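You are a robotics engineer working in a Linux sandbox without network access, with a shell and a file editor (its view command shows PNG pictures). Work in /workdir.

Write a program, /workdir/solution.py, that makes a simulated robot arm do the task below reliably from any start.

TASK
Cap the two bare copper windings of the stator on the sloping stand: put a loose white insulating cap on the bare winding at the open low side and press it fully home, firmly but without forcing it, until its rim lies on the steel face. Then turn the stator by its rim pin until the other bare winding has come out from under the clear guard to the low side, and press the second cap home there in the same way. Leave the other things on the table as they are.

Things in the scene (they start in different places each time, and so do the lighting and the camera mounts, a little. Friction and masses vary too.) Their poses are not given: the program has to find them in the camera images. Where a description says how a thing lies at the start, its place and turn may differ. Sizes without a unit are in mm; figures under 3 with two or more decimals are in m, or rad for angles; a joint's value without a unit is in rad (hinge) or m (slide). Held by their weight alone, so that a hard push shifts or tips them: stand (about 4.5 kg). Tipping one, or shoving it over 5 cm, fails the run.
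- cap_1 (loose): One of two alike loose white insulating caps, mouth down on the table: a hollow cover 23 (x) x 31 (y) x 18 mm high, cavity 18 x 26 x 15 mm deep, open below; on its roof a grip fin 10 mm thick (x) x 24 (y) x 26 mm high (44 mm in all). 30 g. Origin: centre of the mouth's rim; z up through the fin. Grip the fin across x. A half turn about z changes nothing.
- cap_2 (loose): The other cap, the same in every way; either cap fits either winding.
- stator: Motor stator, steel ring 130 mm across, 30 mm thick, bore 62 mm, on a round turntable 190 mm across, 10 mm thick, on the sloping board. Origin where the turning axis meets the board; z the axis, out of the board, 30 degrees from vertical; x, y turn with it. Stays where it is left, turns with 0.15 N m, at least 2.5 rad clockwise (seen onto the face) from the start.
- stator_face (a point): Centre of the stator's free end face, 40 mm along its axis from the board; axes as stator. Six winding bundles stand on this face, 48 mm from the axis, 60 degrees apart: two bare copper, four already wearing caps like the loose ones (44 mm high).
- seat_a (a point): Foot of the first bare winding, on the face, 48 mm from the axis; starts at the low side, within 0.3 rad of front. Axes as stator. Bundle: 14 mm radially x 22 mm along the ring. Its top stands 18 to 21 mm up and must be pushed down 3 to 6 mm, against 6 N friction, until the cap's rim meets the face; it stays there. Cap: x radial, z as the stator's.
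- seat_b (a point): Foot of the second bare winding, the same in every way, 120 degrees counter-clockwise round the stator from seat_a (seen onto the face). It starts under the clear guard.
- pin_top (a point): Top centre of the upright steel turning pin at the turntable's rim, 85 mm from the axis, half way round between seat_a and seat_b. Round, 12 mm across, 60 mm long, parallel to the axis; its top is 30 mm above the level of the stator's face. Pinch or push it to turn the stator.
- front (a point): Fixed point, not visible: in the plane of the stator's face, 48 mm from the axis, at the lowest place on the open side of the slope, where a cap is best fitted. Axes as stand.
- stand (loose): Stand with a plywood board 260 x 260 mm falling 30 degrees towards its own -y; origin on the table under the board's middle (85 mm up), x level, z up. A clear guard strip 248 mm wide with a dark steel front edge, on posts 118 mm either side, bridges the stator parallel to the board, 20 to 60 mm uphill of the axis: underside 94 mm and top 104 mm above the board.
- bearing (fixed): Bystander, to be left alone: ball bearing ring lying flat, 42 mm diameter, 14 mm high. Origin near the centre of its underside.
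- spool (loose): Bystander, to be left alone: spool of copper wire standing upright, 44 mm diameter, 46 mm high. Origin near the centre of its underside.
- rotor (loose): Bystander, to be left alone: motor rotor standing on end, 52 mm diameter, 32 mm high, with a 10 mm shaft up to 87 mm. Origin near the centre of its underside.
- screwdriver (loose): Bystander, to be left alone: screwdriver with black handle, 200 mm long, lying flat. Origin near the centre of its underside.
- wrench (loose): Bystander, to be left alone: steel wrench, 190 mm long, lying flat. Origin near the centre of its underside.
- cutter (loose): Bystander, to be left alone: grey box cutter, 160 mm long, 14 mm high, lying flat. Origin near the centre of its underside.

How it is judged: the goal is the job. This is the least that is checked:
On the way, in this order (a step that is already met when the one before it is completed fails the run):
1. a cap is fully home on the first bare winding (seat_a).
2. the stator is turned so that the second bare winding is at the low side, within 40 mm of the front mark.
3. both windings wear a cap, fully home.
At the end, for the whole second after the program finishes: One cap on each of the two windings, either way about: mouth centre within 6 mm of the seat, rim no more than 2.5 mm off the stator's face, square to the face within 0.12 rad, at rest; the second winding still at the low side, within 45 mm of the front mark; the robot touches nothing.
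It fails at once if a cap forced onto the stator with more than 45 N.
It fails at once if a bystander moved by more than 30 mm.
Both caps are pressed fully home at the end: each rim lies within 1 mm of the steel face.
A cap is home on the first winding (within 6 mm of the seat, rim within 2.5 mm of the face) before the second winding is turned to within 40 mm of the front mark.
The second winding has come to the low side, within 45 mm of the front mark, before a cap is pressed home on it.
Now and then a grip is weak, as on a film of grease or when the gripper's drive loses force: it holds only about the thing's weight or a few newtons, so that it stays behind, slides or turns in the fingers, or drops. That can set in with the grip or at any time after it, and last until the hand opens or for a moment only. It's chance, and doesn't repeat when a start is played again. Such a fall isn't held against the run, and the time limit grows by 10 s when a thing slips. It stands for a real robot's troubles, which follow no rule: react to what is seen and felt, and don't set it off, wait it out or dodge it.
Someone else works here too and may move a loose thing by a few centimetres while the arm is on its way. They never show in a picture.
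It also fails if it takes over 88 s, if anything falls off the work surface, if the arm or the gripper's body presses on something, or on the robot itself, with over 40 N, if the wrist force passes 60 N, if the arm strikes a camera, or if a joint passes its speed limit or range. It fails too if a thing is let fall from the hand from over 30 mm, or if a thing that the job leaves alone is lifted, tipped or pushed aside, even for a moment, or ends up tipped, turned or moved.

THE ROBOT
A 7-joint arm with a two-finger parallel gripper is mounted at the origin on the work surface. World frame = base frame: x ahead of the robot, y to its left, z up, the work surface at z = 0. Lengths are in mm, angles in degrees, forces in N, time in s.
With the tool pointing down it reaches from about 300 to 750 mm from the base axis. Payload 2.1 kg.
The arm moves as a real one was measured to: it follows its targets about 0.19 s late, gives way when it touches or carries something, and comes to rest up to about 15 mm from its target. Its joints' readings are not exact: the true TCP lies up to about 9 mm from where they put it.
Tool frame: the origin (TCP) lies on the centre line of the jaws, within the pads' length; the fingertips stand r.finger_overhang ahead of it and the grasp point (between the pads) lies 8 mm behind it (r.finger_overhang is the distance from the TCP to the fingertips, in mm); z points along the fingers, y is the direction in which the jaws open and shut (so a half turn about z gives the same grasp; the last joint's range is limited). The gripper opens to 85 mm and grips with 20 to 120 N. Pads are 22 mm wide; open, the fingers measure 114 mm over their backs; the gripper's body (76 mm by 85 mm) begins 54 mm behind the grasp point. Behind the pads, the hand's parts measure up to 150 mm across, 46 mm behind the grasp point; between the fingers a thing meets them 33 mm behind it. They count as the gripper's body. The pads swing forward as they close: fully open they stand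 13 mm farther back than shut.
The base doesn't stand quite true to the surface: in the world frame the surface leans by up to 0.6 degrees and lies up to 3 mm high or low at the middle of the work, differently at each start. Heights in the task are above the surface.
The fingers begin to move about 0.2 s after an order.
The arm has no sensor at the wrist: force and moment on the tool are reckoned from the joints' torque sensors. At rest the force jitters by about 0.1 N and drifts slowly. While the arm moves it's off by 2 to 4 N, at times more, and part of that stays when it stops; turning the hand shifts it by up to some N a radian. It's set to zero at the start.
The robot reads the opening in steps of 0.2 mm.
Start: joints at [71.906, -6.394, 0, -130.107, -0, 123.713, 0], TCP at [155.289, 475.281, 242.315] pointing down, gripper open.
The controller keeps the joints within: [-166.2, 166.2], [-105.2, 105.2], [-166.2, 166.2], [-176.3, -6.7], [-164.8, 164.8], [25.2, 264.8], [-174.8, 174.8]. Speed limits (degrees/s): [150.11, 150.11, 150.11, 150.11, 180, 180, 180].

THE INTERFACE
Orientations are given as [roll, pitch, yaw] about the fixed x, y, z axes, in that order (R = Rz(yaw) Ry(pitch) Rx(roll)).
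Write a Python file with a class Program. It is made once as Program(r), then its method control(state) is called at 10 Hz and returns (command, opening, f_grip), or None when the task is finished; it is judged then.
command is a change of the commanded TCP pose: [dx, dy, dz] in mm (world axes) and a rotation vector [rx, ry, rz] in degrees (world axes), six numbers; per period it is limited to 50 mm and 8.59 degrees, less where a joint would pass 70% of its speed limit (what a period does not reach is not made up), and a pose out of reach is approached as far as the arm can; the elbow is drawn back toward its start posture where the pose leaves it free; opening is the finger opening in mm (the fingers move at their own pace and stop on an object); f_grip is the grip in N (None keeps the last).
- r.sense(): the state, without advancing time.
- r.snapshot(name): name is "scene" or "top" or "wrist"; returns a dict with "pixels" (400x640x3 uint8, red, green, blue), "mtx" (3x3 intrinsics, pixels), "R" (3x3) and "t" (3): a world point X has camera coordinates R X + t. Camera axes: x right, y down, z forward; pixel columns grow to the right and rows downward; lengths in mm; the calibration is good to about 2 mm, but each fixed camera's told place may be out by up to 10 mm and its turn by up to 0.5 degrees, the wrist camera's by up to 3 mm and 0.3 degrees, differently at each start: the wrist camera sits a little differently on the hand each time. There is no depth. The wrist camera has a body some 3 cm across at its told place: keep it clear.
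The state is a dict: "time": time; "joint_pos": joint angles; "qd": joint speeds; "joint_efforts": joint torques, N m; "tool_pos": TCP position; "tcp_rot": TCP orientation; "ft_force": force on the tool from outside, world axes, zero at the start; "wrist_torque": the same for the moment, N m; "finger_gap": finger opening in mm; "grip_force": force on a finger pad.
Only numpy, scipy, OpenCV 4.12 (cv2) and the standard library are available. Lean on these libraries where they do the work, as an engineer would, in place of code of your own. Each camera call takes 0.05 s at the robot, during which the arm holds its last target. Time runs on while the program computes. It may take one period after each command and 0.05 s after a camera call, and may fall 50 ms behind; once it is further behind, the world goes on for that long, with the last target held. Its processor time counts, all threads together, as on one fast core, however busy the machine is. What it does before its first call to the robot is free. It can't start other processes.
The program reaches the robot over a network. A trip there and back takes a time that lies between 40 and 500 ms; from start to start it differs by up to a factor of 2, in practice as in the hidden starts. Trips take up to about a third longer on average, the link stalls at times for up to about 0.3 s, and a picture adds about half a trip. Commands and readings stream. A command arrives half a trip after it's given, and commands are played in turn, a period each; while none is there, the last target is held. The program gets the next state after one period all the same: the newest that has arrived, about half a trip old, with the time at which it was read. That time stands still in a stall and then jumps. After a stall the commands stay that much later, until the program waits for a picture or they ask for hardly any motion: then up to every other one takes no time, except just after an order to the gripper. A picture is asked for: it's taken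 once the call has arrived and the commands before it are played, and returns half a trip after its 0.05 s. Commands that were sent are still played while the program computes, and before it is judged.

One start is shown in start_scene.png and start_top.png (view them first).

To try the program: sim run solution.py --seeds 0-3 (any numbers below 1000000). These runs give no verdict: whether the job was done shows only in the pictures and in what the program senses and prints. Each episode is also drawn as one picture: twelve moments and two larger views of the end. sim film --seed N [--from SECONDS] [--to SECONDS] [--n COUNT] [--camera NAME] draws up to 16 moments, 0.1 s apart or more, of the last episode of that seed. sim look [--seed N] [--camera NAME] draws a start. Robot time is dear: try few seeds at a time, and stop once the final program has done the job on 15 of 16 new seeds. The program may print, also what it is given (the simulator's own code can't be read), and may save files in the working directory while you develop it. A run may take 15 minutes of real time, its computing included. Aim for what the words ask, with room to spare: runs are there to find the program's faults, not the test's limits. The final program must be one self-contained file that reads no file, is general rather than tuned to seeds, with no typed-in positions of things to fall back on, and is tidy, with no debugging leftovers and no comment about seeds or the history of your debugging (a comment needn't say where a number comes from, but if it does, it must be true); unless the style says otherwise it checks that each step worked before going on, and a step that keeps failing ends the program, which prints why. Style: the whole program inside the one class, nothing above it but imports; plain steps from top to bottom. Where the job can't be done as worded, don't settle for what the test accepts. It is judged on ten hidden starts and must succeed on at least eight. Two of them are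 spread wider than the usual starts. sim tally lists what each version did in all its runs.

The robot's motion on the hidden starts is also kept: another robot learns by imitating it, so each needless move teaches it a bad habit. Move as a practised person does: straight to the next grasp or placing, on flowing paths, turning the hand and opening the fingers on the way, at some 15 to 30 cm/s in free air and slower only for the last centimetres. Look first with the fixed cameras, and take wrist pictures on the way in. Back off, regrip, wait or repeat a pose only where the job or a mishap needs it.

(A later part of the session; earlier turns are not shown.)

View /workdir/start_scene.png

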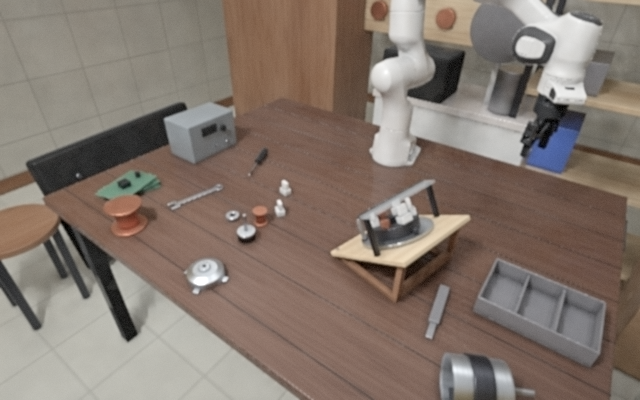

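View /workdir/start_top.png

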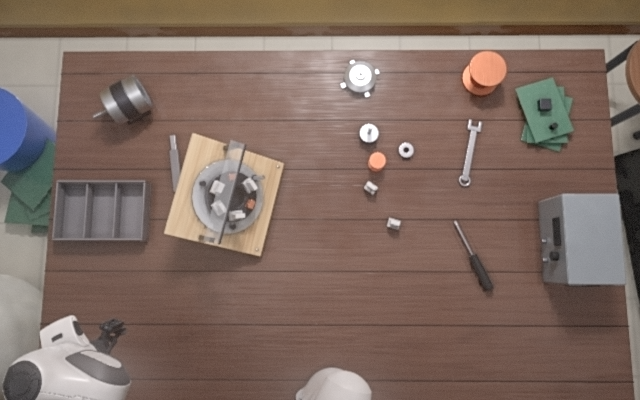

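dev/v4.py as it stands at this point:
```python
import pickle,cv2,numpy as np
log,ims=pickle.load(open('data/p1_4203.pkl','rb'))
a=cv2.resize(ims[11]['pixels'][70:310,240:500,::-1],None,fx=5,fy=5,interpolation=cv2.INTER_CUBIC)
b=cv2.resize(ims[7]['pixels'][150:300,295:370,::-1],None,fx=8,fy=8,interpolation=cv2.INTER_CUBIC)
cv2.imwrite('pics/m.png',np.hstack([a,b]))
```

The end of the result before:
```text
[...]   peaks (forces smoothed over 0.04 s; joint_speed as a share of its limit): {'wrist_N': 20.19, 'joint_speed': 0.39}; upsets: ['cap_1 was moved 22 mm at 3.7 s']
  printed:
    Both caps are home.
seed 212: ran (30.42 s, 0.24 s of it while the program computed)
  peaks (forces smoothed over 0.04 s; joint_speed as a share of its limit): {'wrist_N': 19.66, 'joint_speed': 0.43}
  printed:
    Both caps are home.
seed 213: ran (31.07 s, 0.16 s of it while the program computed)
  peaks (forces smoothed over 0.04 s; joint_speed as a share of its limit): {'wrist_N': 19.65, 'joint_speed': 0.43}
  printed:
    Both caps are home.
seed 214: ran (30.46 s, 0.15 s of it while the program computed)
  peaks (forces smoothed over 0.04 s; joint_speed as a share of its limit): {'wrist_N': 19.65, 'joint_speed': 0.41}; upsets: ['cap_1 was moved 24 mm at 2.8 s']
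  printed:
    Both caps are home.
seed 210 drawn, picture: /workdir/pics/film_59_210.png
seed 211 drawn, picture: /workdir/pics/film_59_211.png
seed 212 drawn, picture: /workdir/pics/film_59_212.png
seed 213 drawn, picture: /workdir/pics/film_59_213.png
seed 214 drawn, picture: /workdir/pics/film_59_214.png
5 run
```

```bash
cd /workdir && sim run solution.py --seeds 215-220 2>&1 | cut -c1-260
```

View /workdir/pics/film_59_210.png

```text
seed 215: ran (35.23 s, 0.14 s of it while the program computed)
  peaks (forces smoothed over 0.04 s; joint_speed as a share of its limit): {'wrist_N': 22.5, 'joint_speed': 0.39}; upsets: ['cap_1 was moved 25 mm at 2.7 s']
  printed:
    At 29.3 s the cap caught on the winding.
    Both caps are home.
seed 216: ran (32.79 s, 0.13 s of it while the program computed)
  peaks (forces smoothed over 0.04 s; joint_speed as a share of its limit): {'wrist_N': 19.41, 'joint_speed': 0.46}; upsets: ['cap_1 was moved 17 mm at 3.3 s']
  printed:
    Both caps are home.
seed 217: ran (31.22 s, 0.15 s of it while the program computed)
  peaks (forces smoothed over 0.04 s; joint_speed as a share of its limit): {'wrist_N': 20.04, 'joint_speed': 0.41}
  printed:
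    Both caps are home.
seed 218: ran (31.67 s, 0.23 s of it while the program computed)
  peaks (forces smoothed over 0.04 s; joint_speed as a share of its limit): {'wrist_N': 20.12, 'joint_speed': 0.5}; upsets: ['cap_1 was moved 30 mm at 3.1 s']
  printed:
    Both caps are home.
seed 219: ran (31.85 s, 0.12 s of it while the program computed)
  peaks (forces smoothed over 0.04 s; joint_speed as a share of its limit): {'wrist_N': 19.82, 'joint_speed': 0.41}; upsets: ['cap_1 was moved 19 mm at 3.0 s']
  printed:
    Both caps are home.
seed 220: ran (32.07 s, 0.17 s of it while the program computed)
  peaks (forces smoothed over 0.04 s; joint_speed as a share of its limit): {'wrist_N': 17.29, 'joint_speed': 0.44}
  printed:
    Both caps are home.
seed 215 drawn, picture: /workdir/pics/film_65_215.png
seed 216 drawn, picture: /workdir/pics/film_65_216.png
seed 217 drawn, picture: /workdir/pics/film_65_217.png
seed 218 drawn, picture: /workdir/pics/film_65_218.png
seed 219 drawn, picture: /workdir/pics/film_65_219.png
seed 220 drawn, picture: /workdir/pics/film_65_220.png
6 run
```

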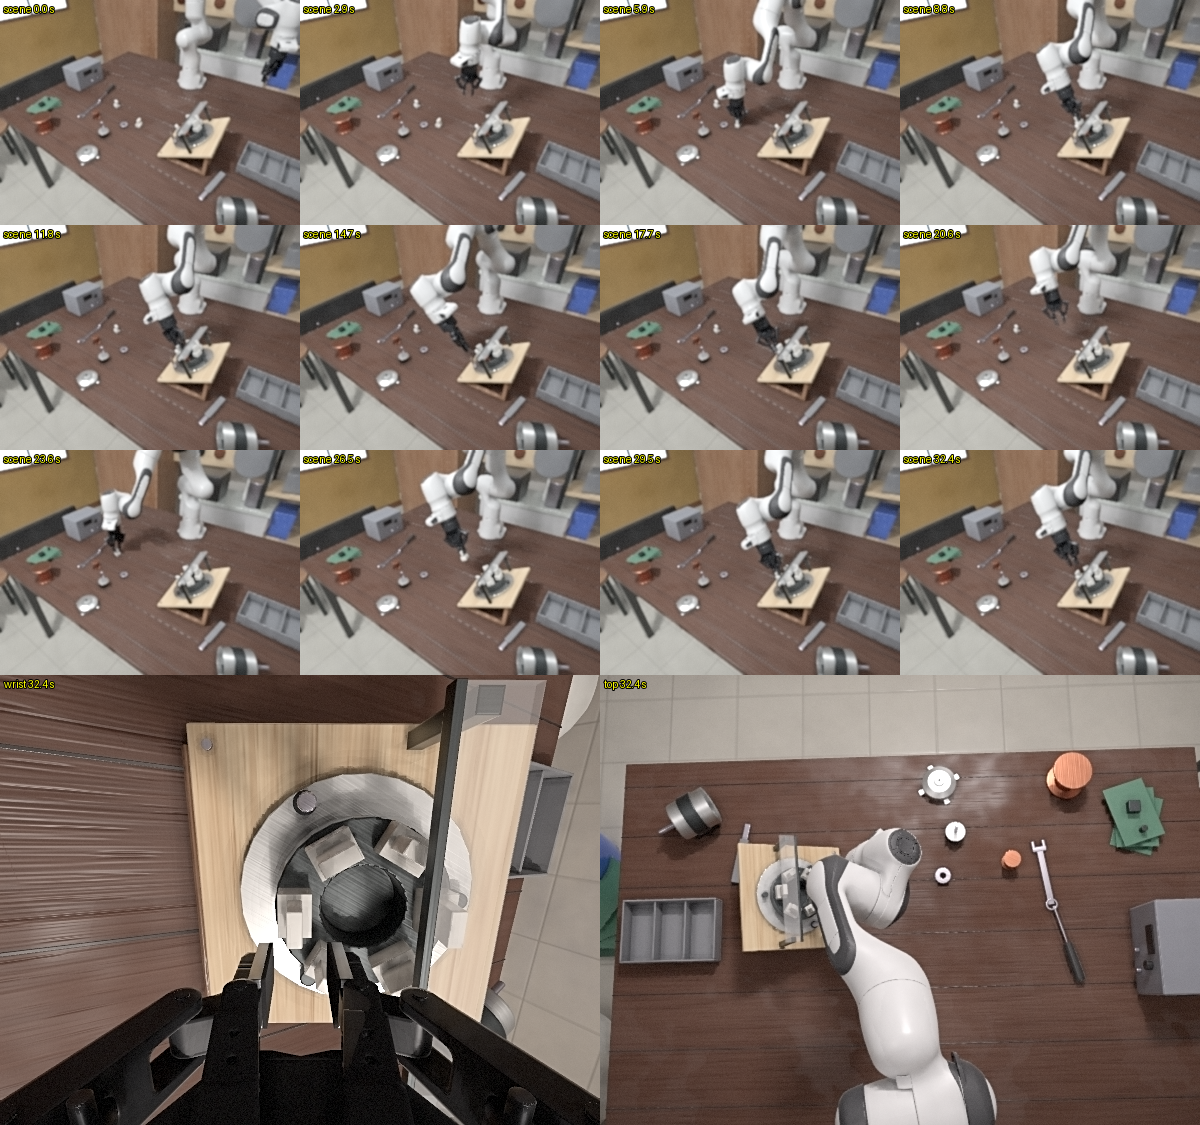

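```bash
cd /workdir && sim run solution.py --seeds 221-225 2>&1 | cut -c1-260; python3 - <<'E'
import cv2,glob,numpy as np
T=[]
for n in range(210,226):
    I=cv2.imread(sorted(glob.glob('pics/film_*_%d.png'%n))[-1])[730:1030,200:500].copy();cv2.putText(I,str(n),(4,18),0,.6,(0,0,255),2);T.append(I)
cv2.imwrite('pics/m.png',np.vstack([np.hstack(T[k:k+4]) for k in range(0,16,4)]))
E
sim tally | tail -9
```

View /workdir/pics/m.png

```text
seed 221: ran (31.24 s, 0.23 s of it while the program computed)
  peaks (forces smoothed over 0.04 s; joint_speed as a share of its limit): {'wrist_N': 19.79, 'joint_speed': 0.43}; upsets: ['cap_1 was moved 17 mm at 2.9 s']
  printed:
    Both caps are home.
seed 222: ran (32.74 s, 0.21 s of it while the program computed)
  peaks (forces smoothed over 0.04 s; joint_speed as a share of its limit): {'wrist_N': 19.36, 'joint_speed': 0.42}; upsets: ['cap_1 was moved 31 mm at 3.7 s']
  printed:
    Both caps are home.
seed 223: ran (31.78 s, 0.17 s of it while the program computed)
  peaks (forces smoothed over 0.04 s; joint_speed as a share of its limit): {'wrist_N': 20.46, 'joint_speed': 0.45}; upsets: ['cap_1 was moved 23 mm at 3.0 s']
  printed:
    Both caps are home.
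seed 224: ran (32.28 s, 0.18 s of it while the program computed)
  peaks (forces smoothed over 0.04 s; joint_speed as a share of its limit): {'wrist_N': 19.01, 'joint_speed': 0.43}
  printed:
    Both caps are home.
seed 225: ran (32.92 s, 0.17 s of it while the program computed)
  peaks (forces smoothed over 0.04 s; joint_speed as a share of its limit): {'wrist_N': 20.14, 'joint_speed': 0.44}; upsets: ['cap_1 was moved 20 mm at 3.4 s']
  printed:
    Both caps are home.
seed 221 drawn, picture: /workdir/pics/film_70_221.png
seed 222 drawn, picture: /workdir/pics/film_70_222.png
seed 223 drawn, picture: /workdir/pics/film_70_223.png
seed 224 drawn, picture: /workdir/pics/film_70_224.png
seed 225 drawn, picture: /workdir/pics/film_70_225.png
5 run
version 14, dev/inj_100.py: 1 runs, on seeds 100; peak wrist force 19 N, highest fall 33 mm, largest shift of a thing to be left alone 0 mm
version 15, dev/inj_104.py: 1 runs, on seeds 104; peak wrist force 19 N, highest fall 63 mm, largest shift of a thing to be left alone 0 mm
version 16, dev/run.py: 2 runs, on seeds 9-10; peak wrist force 21 N, highest fall 0 mm, largest shift of a thing to be left alone 0 mm
version 17, dev/inj_9.py: 1 runs, on seeds 9; peak wrist force 20 N, highest fall 1 mm, largest shift of a thing to be left alone 0 mm
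version 18, solution.py: 4 runs, on seeds 200-203; peak wrist force 22 N, highest fall 0 mm, largest shift of a thing to be left alone 0 mm
version 19, dev/run.py: 2 runs, on seeds 201,203; peak wrist force 16 N, highest fall 0 mm, largest shift of a thing to be left alone 0 mm
version 20, dev/inj_203.py: 1 runs, on seeds 203; peak wrist force 22 N, highest fall 0 mm, largest shift of a thing to be left alone 0 mm
version 21, dev/inj_203.py: 1 runs, on seeds 203; peak wrist force 21 N, highest fall 0 mm, largest shift of a thing to be left alone 0 mm
version 22, solution.py as it stands: 16 runs, on seeds 210-225; peak wrist force 22 N, highest fall 0 mm, largest shift of a thing to be left alone 44 mm
```

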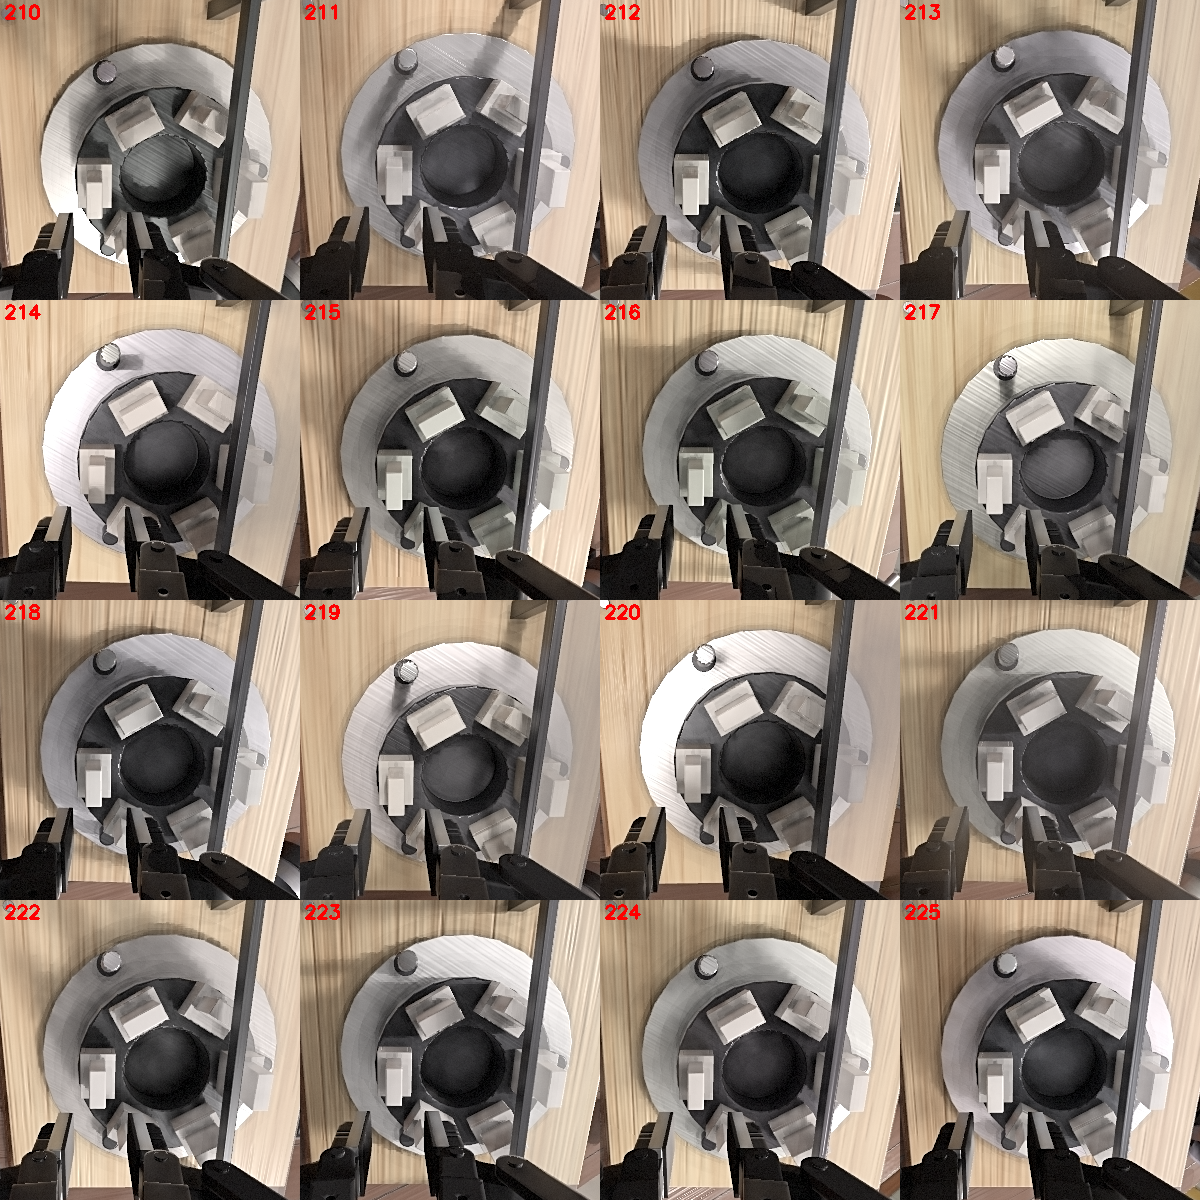

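```bash
cd /workdir && for n in $(seq 210 225); do sim film --seed $n --n 2 --camera top; done 2>&1 | tee /tmp/parts.txt; python3 -c "
import cv2;print(cv2.imread(open('/tmp/parts.txt').readline().split()[-1]).shape)"
```

```text
picture: /workdir/pics/part_4_210.png
picture: /workdir/pics/part_5_211.png
picture: /workdir/pics/part_6_212.png
picture: /workdir/pics/part_7_213.png
picture: /workdir/pics/part_8_214.png
picture: /workdir/pics/part_9_215.png
picture: /workdir/pics/part_10_216.png
picture: /workdir/pics/part_11_217.png
picture: /workdir/pics/part_12_218.png
picture: /workdir/pics/part_13_219.png
picture: /workdir/pics/part_14_220.png
picture: /workdir/pics/part_15_221.png
picture: /workdir/pics/part_16_222.png
picture: /workdir/pics/part_17_223.png
picture: /workdir/pics/part_18_224.png
picture: /workdir/pics/part_19_225.png
(450, 1200, 3)
```

```bash
cd /workdir && python3 - <<'E'
import cv2,numpy as np
T=[]
for l in open('/tmp/parts.txt'):
    f=l.split()[-1];I=cv2.imread(f);a,b=(cv2.cvtColor(x,cv2.COLOR_BGR2GRAY) for x in (I[:,:600],I[:,600:]))
    J=np.dstack([a,a,b])[60:340,90:520].copy();cv2.putText(J,f[-7:-4],(4,18),0,.6,(0,255,255),2);T.append(J)
cv2.imwrite('pics/m.png',np.vstack([np.hstack(T[k:k+4]) for k in range(0,16,4)]))
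E
```

View /workdir/pics/m.png

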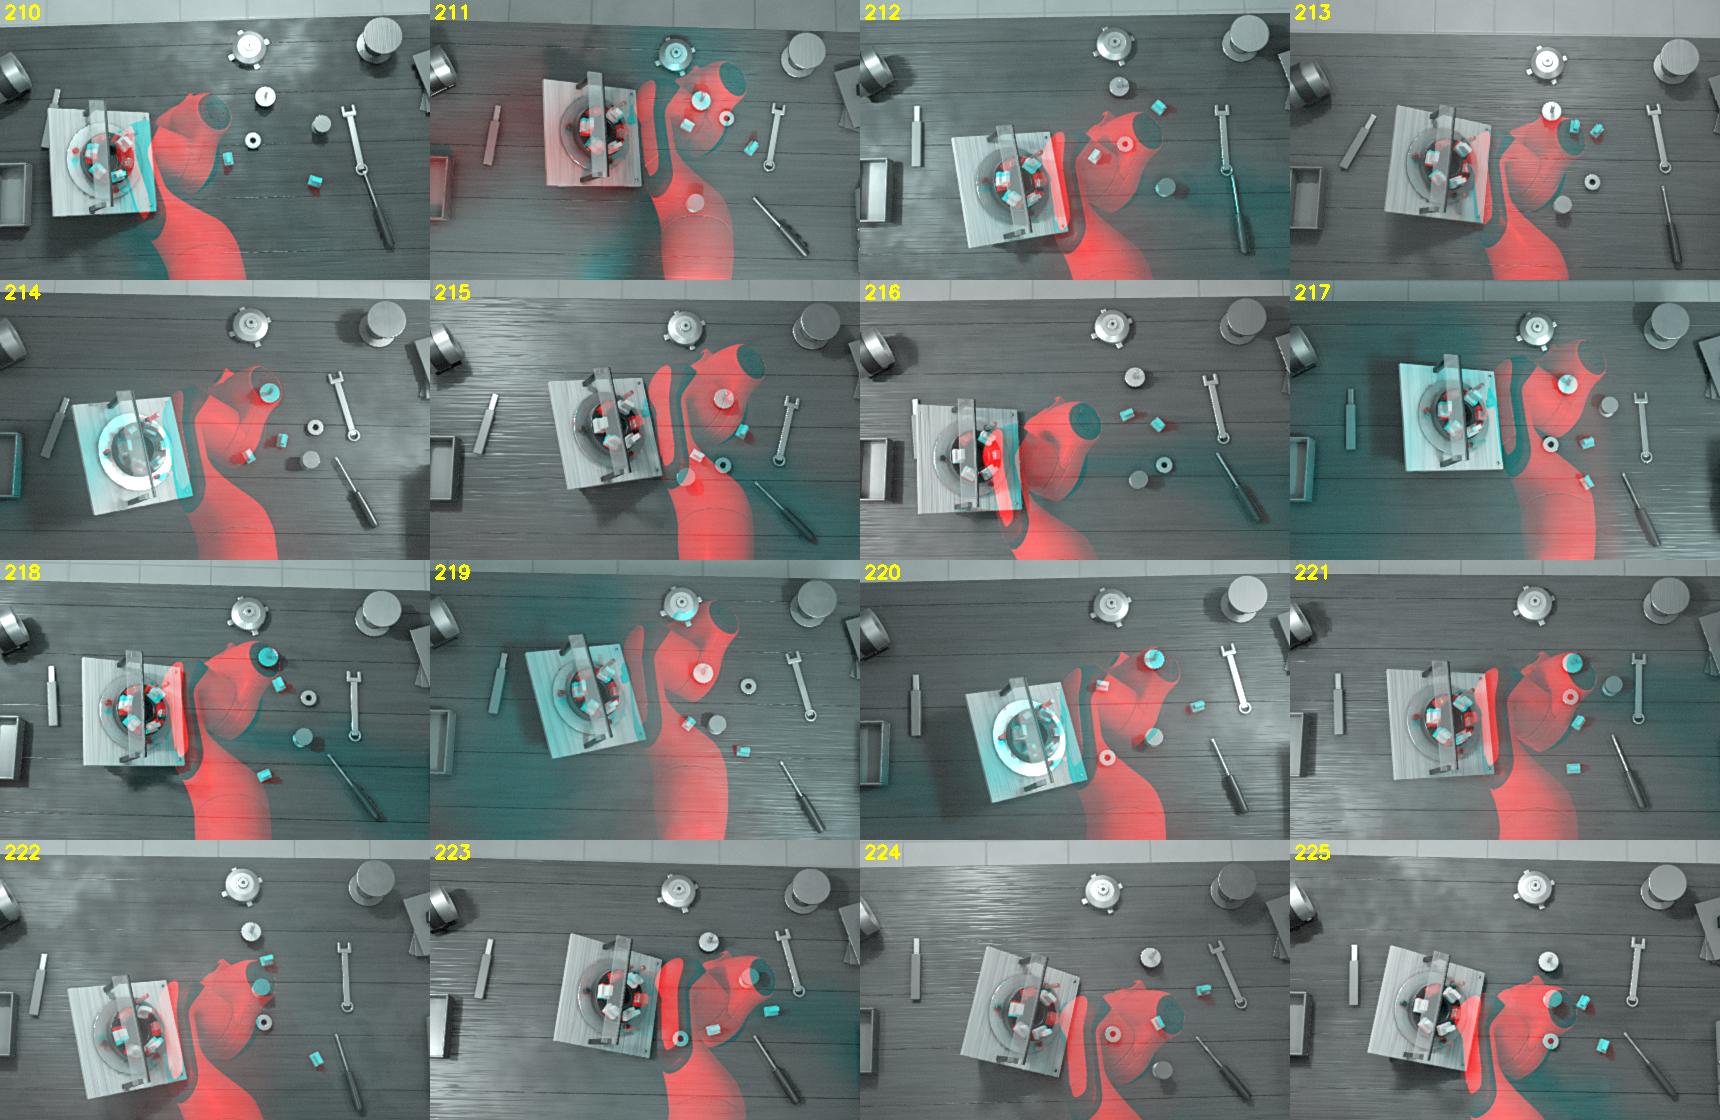

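```bash
cd /workdir && for n in $(seq 210 225); do sim film --seed $n --n 2 --camera scene; done > /tmp/parts2.txt; python3 - <<'E'
import cv2,numpy as np
T=[]
for l in open('/tmp/parts2.txt'):
    f=l.split()[-1];I=cv2.imread(f);a,b=(cv2.cvtColor(x,cv2.COLOR_BGR2GRAY) for x in (I[:,:600],I[:,600:]))
    J=cv2.resize(np.dstack([a,a,b])[150:330,110:370],None,fx=1.6,fy=1.6);cv2.putText(J,f[-7:-4],(4,18),0,.6,(0,255,255),2);T.append(J)
cv2.imwrite('pics/m.png',np.vstack([np.hstack(T[k:k+4]) for k in range(0,16,4)]))
E
```

View /workdir/pics/m.png

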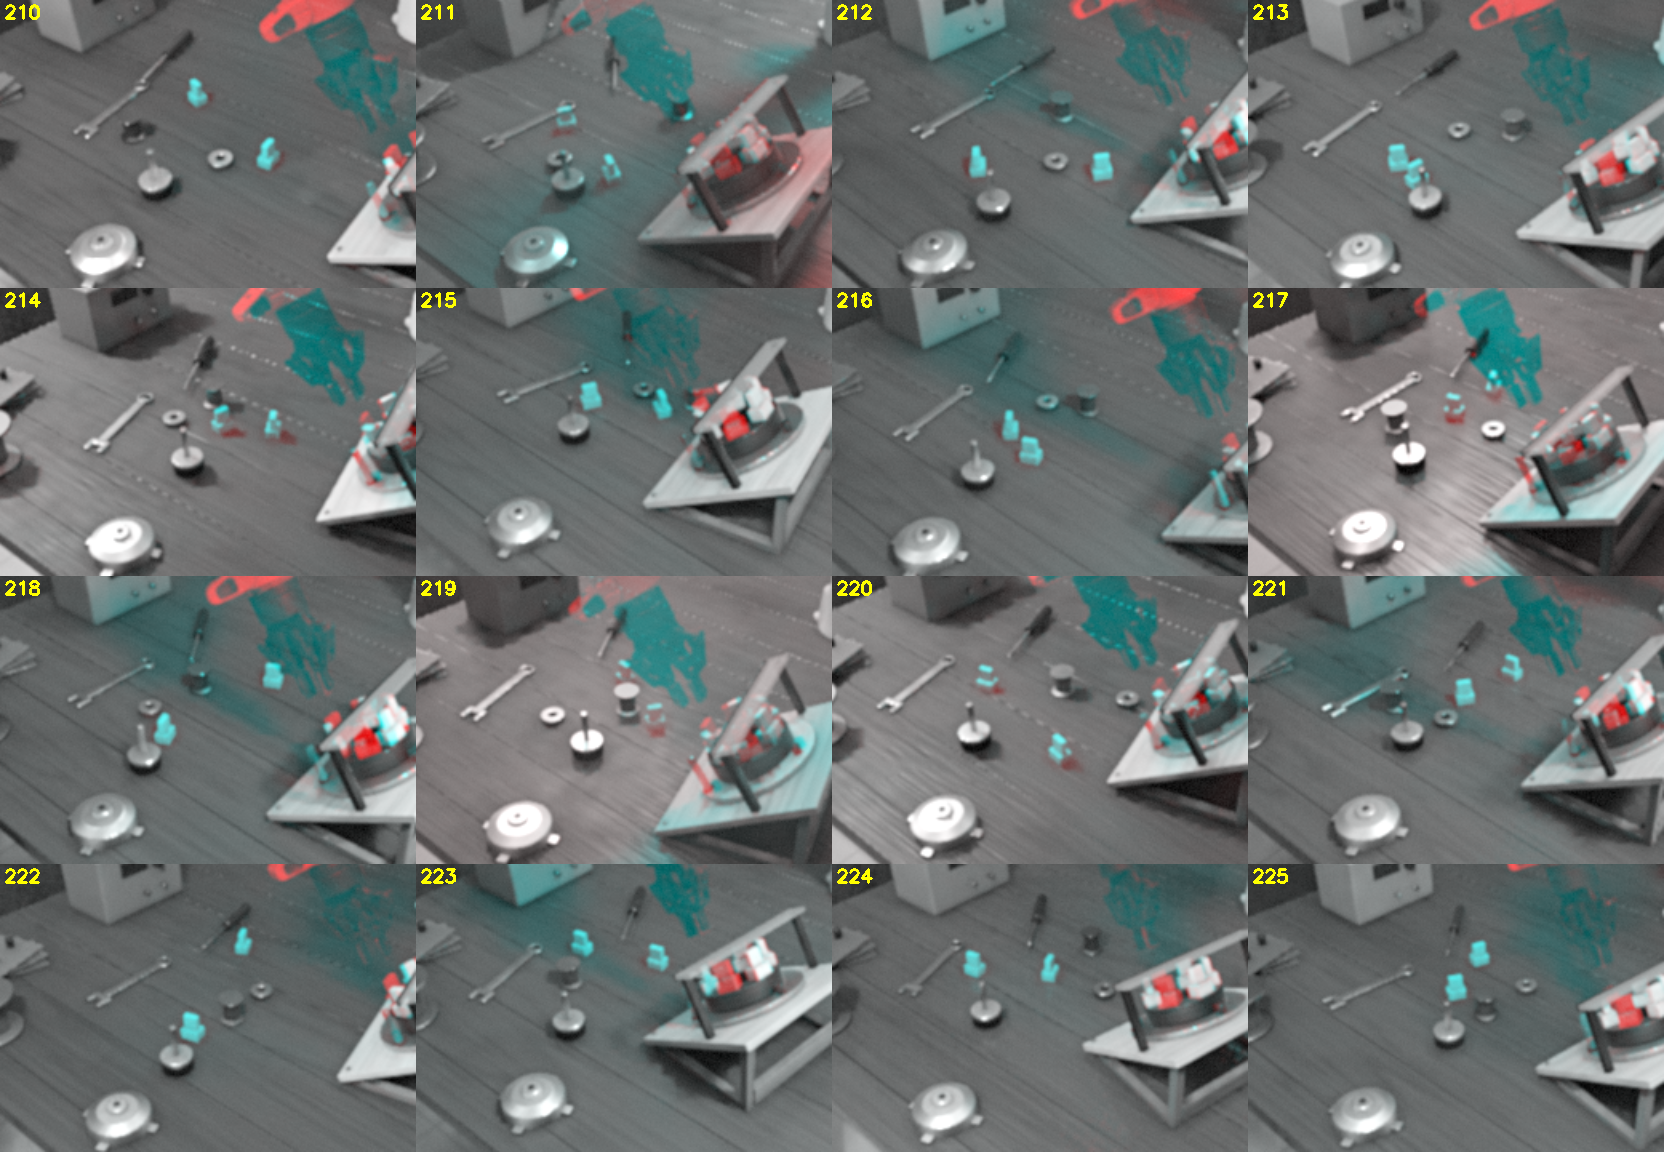

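```bash
cd /workdir && sim film --seed 215 --n 12 --camera top; sim tally --help 2>&1 | head; sim --help 2>&1 | head -20
```

View /workdir/pics/film_65_215.png

```text
picture: /workdir/pics/part_36_215.png
usage: sim tally [-h] [program]

positional arguments:
  program

options:
  -h, --help  show this help message and exit
usage: sim [-h] {run,look,film,tally} ...

positional arguments:
  {run,look,film,tally}

options:
  -h, --help            show this help message and exit
```

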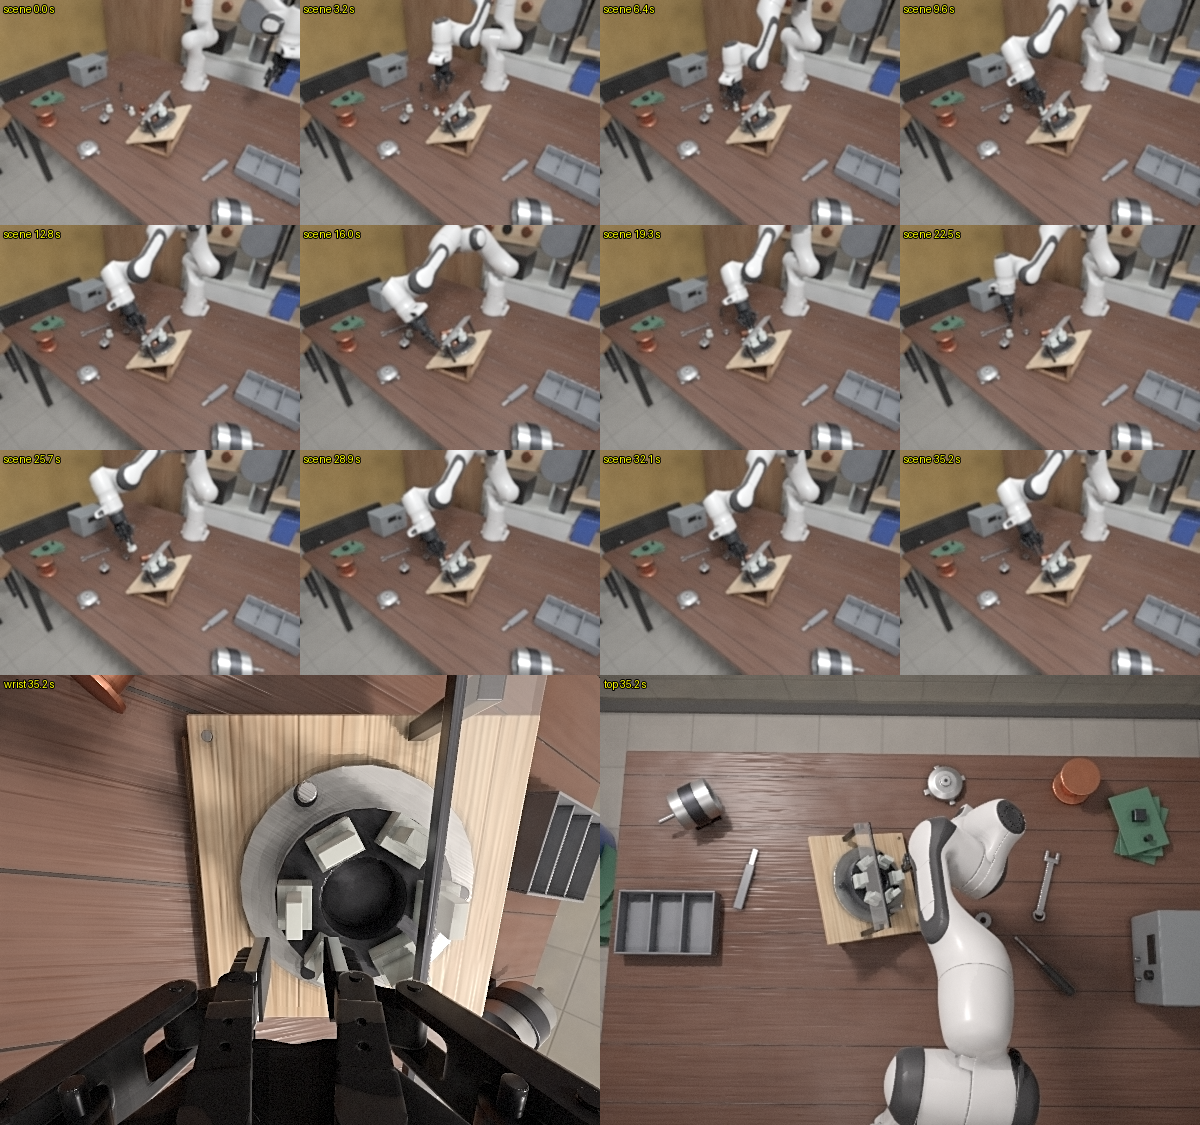

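```bash
cd /workdir && sim film --seed 215 --from 3 --to 24 --n 16 --camera wrist
```

View /workdir/pics/part_37_215.png

View /workdir/pics/part_36_215.png

```text
picture: /workdir/pics/part_37_215.png
```

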